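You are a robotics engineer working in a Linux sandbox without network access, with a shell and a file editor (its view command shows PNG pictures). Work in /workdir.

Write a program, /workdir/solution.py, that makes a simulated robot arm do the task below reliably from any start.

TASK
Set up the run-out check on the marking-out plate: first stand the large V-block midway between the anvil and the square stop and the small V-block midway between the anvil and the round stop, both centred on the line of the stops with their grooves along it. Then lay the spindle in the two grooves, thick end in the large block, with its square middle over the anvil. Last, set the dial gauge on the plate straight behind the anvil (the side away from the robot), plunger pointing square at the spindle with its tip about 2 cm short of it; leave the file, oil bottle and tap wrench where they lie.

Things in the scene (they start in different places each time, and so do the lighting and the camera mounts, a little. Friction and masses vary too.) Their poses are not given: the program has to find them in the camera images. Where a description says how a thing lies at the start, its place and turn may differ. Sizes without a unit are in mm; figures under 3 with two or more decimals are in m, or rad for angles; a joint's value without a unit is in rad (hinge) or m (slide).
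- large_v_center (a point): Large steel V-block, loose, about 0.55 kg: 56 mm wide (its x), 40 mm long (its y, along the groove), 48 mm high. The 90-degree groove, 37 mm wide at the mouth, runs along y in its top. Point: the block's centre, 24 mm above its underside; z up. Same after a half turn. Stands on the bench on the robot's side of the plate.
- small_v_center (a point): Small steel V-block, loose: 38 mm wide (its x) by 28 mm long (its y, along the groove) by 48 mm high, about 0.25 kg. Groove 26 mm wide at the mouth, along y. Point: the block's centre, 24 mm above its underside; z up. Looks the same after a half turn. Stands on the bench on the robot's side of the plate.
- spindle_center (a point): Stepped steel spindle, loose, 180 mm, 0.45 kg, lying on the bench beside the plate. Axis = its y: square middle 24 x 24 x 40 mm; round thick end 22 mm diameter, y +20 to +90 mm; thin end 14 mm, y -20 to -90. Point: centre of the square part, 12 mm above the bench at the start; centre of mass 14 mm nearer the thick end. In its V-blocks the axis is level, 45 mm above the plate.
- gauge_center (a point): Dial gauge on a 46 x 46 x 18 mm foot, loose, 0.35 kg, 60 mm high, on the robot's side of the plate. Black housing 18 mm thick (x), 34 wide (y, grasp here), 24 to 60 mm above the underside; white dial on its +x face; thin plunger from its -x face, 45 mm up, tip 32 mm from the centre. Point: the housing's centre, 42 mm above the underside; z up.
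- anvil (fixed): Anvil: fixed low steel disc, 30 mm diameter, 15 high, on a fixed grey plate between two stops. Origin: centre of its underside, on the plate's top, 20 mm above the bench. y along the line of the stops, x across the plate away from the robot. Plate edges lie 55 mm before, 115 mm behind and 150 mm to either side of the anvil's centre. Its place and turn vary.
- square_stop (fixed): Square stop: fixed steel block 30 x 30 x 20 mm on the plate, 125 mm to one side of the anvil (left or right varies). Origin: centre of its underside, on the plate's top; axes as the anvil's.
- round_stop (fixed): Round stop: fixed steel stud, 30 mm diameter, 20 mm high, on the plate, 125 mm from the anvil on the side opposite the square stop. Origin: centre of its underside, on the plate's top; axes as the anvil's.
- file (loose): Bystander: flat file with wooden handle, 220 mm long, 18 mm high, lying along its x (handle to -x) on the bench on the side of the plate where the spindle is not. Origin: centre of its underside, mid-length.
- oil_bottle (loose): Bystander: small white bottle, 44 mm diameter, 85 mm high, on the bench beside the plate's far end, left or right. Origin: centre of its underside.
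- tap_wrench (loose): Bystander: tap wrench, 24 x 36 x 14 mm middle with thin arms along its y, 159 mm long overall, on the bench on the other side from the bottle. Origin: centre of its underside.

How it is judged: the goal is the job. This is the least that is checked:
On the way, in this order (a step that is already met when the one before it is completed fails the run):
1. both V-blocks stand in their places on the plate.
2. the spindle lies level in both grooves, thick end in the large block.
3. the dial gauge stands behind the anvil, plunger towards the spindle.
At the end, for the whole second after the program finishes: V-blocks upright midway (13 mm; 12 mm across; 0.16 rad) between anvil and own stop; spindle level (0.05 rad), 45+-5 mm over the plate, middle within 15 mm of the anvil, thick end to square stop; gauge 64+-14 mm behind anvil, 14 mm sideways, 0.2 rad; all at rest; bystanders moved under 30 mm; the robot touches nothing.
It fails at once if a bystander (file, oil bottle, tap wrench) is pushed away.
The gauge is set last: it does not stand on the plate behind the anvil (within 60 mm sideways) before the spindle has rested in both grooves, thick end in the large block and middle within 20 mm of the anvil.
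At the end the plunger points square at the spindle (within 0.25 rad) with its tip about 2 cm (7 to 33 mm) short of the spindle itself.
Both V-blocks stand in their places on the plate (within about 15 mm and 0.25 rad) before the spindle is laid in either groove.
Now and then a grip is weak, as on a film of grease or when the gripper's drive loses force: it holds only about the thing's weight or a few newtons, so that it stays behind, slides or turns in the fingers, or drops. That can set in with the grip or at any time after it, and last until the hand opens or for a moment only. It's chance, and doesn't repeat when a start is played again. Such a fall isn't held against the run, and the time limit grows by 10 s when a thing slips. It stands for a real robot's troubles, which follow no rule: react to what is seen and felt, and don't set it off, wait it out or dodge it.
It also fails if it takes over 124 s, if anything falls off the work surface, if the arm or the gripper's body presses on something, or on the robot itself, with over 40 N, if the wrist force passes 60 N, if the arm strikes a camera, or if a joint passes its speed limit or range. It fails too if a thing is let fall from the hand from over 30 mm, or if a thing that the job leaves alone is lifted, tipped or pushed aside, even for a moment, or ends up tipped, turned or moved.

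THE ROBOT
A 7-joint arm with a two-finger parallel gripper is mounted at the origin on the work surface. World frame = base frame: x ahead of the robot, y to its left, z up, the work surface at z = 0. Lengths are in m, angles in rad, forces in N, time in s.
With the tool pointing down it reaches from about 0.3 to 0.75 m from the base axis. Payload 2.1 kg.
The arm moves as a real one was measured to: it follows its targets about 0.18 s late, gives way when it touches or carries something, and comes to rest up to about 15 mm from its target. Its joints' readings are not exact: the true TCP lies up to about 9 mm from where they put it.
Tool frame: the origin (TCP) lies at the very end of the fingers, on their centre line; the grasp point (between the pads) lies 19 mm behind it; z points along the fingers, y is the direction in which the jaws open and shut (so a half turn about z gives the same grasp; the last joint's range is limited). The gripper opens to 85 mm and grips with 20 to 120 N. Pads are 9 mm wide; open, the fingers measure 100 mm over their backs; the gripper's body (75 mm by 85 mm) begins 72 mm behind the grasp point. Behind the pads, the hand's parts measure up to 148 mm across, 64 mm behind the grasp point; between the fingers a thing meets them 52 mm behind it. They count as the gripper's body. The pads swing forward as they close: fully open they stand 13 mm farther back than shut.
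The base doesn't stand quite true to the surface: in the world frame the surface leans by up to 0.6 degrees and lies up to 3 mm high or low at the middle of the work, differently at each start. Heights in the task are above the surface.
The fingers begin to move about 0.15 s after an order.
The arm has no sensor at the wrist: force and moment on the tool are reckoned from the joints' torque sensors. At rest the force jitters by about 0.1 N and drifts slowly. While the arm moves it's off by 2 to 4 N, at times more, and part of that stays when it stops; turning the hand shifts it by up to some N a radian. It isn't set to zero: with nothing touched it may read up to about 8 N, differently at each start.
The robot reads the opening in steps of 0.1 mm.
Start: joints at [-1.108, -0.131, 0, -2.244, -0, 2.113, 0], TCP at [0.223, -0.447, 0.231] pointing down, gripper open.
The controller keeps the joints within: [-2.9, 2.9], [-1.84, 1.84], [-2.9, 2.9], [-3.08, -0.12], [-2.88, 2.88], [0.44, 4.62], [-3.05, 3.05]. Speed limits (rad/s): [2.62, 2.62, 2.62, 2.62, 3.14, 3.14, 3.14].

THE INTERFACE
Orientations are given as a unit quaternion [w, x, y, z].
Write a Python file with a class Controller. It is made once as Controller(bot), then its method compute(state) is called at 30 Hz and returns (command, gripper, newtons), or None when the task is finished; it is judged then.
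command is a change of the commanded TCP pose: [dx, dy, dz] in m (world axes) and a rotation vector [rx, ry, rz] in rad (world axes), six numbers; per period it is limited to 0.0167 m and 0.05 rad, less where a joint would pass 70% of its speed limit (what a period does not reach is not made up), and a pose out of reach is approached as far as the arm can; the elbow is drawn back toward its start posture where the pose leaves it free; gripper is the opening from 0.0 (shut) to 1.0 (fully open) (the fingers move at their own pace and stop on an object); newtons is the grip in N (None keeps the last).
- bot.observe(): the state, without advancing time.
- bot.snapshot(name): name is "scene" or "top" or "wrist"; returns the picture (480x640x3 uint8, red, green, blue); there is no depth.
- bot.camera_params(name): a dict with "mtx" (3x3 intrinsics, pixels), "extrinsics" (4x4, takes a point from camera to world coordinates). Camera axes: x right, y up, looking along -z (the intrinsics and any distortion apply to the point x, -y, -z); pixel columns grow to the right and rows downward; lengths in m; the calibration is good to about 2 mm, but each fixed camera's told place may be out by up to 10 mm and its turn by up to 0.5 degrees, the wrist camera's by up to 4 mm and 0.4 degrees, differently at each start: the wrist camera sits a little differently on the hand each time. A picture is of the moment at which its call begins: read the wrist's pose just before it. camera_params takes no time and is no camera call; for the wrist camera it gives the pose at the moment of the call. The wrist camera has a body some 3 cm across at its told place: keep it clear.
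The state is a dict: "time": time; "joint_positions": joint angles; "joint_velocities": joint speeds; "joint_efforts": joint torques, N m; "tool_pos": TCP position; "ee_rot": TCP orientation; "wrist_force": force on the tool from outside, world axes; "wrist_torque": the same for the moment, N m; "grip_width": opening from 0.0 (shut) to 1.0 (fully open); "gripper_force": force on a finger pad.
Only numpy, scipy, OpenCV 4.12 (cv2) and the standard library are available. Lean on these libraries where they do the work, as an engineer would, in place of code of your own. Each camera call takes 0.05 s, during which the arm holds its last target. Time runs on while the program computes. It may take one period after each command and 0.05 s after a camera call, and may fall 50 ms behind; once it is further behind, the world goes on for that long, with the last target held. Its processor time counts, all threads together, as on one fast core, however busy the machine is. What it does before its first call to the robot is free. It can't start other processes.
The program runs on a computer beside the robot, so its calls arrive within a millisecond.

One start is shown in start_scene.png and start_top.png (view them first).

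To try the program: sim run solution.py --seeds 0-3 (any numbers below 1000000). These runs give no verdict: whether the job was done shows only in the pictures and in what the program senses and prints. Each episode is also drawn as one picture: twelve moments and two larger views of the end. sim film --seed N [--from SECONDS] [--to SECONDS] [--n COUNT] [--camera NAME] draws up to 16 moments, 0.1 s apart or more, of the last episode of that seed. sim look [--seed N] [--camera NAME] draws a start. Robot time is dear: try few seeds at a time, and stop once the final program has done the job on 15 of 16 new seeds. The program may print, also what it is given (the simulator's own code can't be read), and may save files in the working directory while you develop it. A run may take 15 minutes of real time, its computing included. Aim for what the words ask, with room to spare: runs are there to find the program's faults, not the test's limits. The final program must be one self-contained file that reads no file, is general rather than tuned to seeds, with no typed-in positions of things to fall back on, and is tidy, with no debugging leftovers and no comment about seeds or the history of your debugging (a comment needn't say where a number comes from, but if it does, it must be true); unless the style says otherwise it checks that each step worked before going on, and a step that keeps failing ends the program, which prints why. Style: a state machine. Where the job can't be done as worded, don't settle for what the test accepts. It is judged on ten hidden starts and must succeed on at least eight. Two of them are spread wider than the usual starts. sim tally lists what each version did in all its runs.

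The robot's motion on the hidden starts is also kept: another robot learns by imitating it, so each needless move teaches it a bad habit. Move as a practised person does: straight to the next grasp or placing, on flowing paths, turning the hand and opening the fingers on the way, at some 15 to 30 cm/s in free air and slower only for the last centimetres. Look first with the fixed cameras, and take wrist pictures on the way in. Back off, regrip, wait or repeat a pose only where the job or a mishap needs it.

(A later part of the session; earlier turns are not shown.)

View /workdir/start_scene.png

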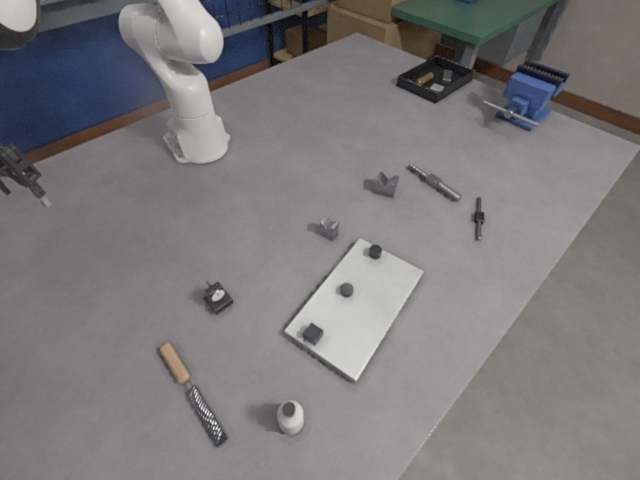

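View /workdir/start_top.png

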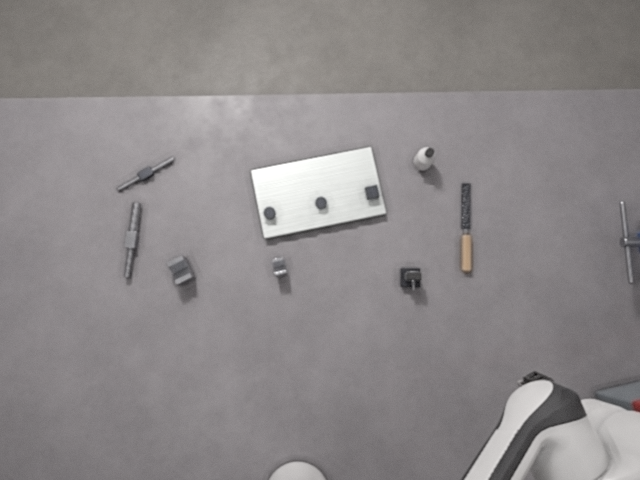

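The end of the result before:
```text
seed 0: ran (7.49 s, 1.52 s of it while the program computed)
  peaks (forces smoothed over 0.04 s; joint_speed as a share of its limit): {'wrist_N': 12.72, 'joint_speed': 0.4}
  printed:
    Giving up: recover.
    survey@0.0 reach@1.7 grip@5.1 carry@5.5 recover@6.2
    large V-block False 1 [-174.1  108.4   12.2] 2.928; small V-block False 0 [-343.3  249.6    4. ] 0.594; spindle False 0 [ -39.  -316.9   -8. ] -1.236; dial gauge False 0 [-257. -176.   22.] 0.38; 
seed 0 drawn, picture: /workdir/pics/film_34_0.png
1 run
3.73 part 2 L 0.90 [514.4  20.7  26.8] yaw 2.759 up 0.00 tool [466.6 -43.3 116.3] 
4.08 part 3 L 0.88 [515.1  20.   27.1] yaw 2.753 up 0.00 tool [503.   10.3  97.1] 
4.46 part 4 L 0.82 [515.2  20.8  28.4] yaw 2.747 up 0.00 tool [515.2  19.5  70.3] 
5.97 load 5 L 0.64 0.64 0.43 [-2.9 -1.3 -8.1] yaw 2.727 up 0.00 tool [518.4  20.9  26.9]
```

```bash
cd /workdir; python3 show.py 0 l 3.3 9 2
```

View /workdir/m.png

```text
3.33 reach [ 407.6 -134.9  143. ] lead [470.1 -46.1 115.2] trim [-1.7  0.2 -2.8] F [ 4.3 -0.9 -3.6] push 0.1 w 85.0 g 0 cpu 1
3.39 reach [ 415.9 -118.9  136.6] lead [479.6 -30.7 110.7] trim [-0.3  0.  -2.9] F [ 4.  -1.  -3.6] push 0.2 w 85.0 g 0 cpu 0
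3.46 reach [ 425.2 -102.5  131.2] lead [488.7 -15.9 106.4] trim [ 1.2 -0.3 -2.7] F [ 3.8  0.  -2.8] push 0.9 w 85.0 g 0 cpu 0
3.52 reach [435.2 -86.8 126.8] lead [495.7  -4.5 103. ] trim [ 2.6 -0.7 -2.5] F [ 4.8 -0.5 -4.1] push -0.4 w 85.0 g 0 cpu 0
3.59 reach [445.6 -71.9 123.2] lead [501.    4.1 100.5] trim [ 3.9 -1.1 -2.5] F [ 5.3 -0.8 -4.2] push -0.5 w 85.0 g 0 cpu 0
3.66 reach [456.2 -57.5 119.8] lead [505.1  10.9  98.6] trim [ 4.9 -1.3 -2.6] F [ 5.6 -2.  -4. ] push -0.4 w 85.0 g 0 cpu 0
3.73 reach [466.6 -43.3 116.3] lead [509.8  16.6  95.9] trim [ 5.9 -1.3 -2.9] F [ 5.4 -1.8 -4.3] push -0.6 w 85.0 g 0 cpu 54
3.84 reach [482.6 -19.9 109.5] lead [514.4  20.7  89. ] trim [ 7.  -1.  -3.5] F [ 5.8 -1.2 -3.5] push 0.2 w 85.0 g 0 cpu 2
3.91 reach [489.1  -9.5 105.5] lead [514.4  20.7  81. ] trim [ 7.9 -0.6 -3.8] F [ 6.2 -1.4 -3.9] push 0.1 w 85.0 g 0 cpu 0
3.98 reach [494.8  -0.8 101.9] lead [514.4  20.7  74.5] trim [ 8.6 -0.2 -4. ] F [ 5.7 -1.9 -3.8] push 0.3 w 85.0 g 0 cpu 0
4.04 reach [500.3   6.9  98.7] lead [514.4  20.7  69.5] trim [ 8.9 -0.5 -3.8] F [ 5.7 -1.1 -3.5] push 0.6 w 85.0 g 0 cpu 0
4.16 reach [508.6  17.   92.6] lead [514.6  20.4  64.3] trim [ 9.1 -0.9 -3.4] F [ 6.6 -1.  -2.9] push 1.0 w 85.0 g 0 cpu 0
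4.22 reach [511.3  20.1  88.5] lead [514.7  20.4  56.2] trim [ 9.3 -1.1 -3.3] F [ 7.2 -1.1 -2.9] push 1.0 w 85.0 g 0 cpu 0
4.29 reach [513.1  21.1  84.2] lead [514.8  20.3  48.2] trim [ 9.5 -1.3 -3.5] F [ 6.8 -1.2 -3.1] push 0.8 w 85.0 g 0 cpu 0
4.36 reach [514.2  20.7  79.2] lead [514.9  20.2  40.5] trim [ 9.5 -1.3 -3.6] F [ 6.2 -1.4 -3.9] push -0.3 w 85.0 g 0 cpu 2
4.42 reach [514.9  19.9  73.4] lead [514.9  20.1  34.4] trim [ 9.5 -1.2 -3.5] F [ 6.2 -0.9 -3.4] push 0.1 w 85.0 g 0 cpu 0
4.54 reach [515.6  19.   62.3] lead [515.   20.4  28.2] trim [ 9.2 -0.9 -3.3] F [ 6.4 -1.6 -2.3] push 1.2 w 85.0 g 0 cpu 0
4.61 reach [515.6  19.2  56.2] lead [515.1  20.5  24.9] trim [ 9.1 -0.6 -3.2] F [ 5.7 -1.3 -2.7] push 0.7 w 85.0 g 0 cpu 0
4.67 reach [515.7  19.5  50.6] lead [515.1  20.6  21.5] trim [ 8.9 -0.5 -3.4] F [ 5.8 -1.  -3. ] push 0.4 w 85.0 g 0 cpu 0
4.74 reach [516.   19.8  45.1] lead [515.1  20.8  18.2] trim [ 8.7 -0.4 -3.4] F [ 6.1 -1.5 -2.7] push 0.3 w 85.0 g 0 cpu 0
4.81 reach [516.3  20.1  39.3] lead [515.2  20.8  17.4] trim [ 8.5 -0.3 -3.2] F [ 6.  -1.5 -2.9] push 0.2 w 85.0 g 0 cpu 0
4.88 reach [516.3  20.5  33.5] lead [515.2  20.8  17.4] trim [ 8.3 -0.4 -3.2] F [ 6.2 -1.6 -3.4] push -0.4 w 85.0 g 0 cpu 0
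4.94 reach [516.   20.9  28.2] lead [515.2  20.8  17.4] trim [ 8.1 -0.5 -3.1] F [ 6.2 -0.9 -3.6] push -0.8 w 85.0 g 0 cpu 0
5.01 reach [515.8  21.2  23.7] lead [515.2  20.8  17.4] trim [ 7.9 -0.6 -3. ] F [ 6.  -1.5 -3.9] push -1.0 w 85.0 g 0 cpu 0
5.08 grip [515.6  21.3  20.1] lead [515.2  20.8  17.4] trim [ 7.8 -0.7 -2.8] F [ 6.5 -2.  -3.1] push -0.3 w 85.0 g 0 cpu 1
5.14 grip [515.6  21.3  17.7] lead [515.2  20.8  17.4] trim [ 7.8 -0.8 -2.6] F [ 6.2 -1.9 -3.5] push -0.6 w 85.0 g 0 cpu 0
5.21 grip [515.7  21.   16.4] lead [515.2  20.8  17.4] trim [ 7.7 -0.8 -2.4] F [ 5.6 -2.  -2.8] push 0.2 w 85.0 g 0 cpu 1
5.28 grip [515.9  20.6  16. ] lead [515.2  20.8  17.4] trim [ 7.6 -0.8 -2.2] F [ 5.8 -2.  -2.5] push 0.6 w 79.1 g 0 cpu 0
5.34 grip [516.2  20.4  15.8] lead [515.2  20.8  17.4] trim [ 7.4 -0.8 -1.9] F [ 5.9 -1.6 -2.8] push 0.5 w 69.2 g 0 cpu 0
5.41 grip [516.2  20.3  15.6] lead [515.2  20.8  17.4] trim [ 7.2 -0.7 -1.6] F [ 5.4 -1.1 -2. ] push 1.2 w 59.3 g 0 cpu 1
5.47 grip [517.5  20.2  17.3] lead [515.2  20.8  17.4] trim [ 7.2 -0.7 -1.6] F [ 6.  -1.2 -6. ] push -2.9 w 53.5 g 88 cpu 0
5.54 carry [517.4  20.   17.1] lead [515.2  20.8  29.4] trim [ 6.8 -0.6 -1.6] F [ 6.1 -1.7 -8.4] push -5.3 w 53.5 g 88 cpu 1
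5.61 carry [517.1  19.7  16.4] lead [515.2  20.8  41.4] trim [ 6.5 -0.4 -1.4] F [ 5.1 -1.8 -0.2] push 2.7 w 53.5 g 89 cpu 0
5.67 carry [517.3  19.6  16.4] lead [515.2  20.8  53.4] trim [ 6.1 -0.2 -1.3] F [ 4.7 -0.9 -0.1] push 2.7 w 53.5 g 89 cpu 0
5.74 carry [517.3  19.7  16.4] lead [515.2  20.8  65.4] trim [ 5.8 -0.  -1.1] F [ 6.6 -1.3 -5.2] push -2.3 w 55.1 g 23 cpu 0
5.81 carry [517.4  20.   16.7] lead [519.8  14.3  76.3] trim [ 5.4  0.1 -0.8] F [ 5.9 -1.  -6.4] push -3.6 w 55.2 g 19 cpu 1
5.88 carry [517.9  20.6  18.4] lead [529.2   1.3  76.3] trim [5.  0.2 0. ] F [ 6.2 -1.6 -7.3] push -4.8 w 55.2 g 18 cpu 1
5.94 carry [518.2  21.   23.2] lead [538.6 -11.6  76.3] trim [4.5 0.2 1.5] F [ 6.2 -2.  -8.4] push -5.8 w 55.2 g 16 cpu 0
6.06 carry [519.3  19.7  39.9] lead [552.4 -31.3  76.3] trim [3.5 0.3 4.5] F [ 5.5 -0.2 -6.8] push -1.3 w 55.2 g 10 cpu 1
6.12 carry [521.1  17.5  52.1] lead [561.4 -44.5  76.3] trim [2.9 0.4 6.5] F [10.4 -3.3 -9. ] push -3.5 w 52.5 g 5 cpu 1
6.19 recover [524.9  13.4  64.6] lead [565.9 -51.1  76.3] trim [2.5 0.4 7.3] F [ 6.4 -0.8 -4.7] push 1.3 w 37.1 g 0 cpu 0
```

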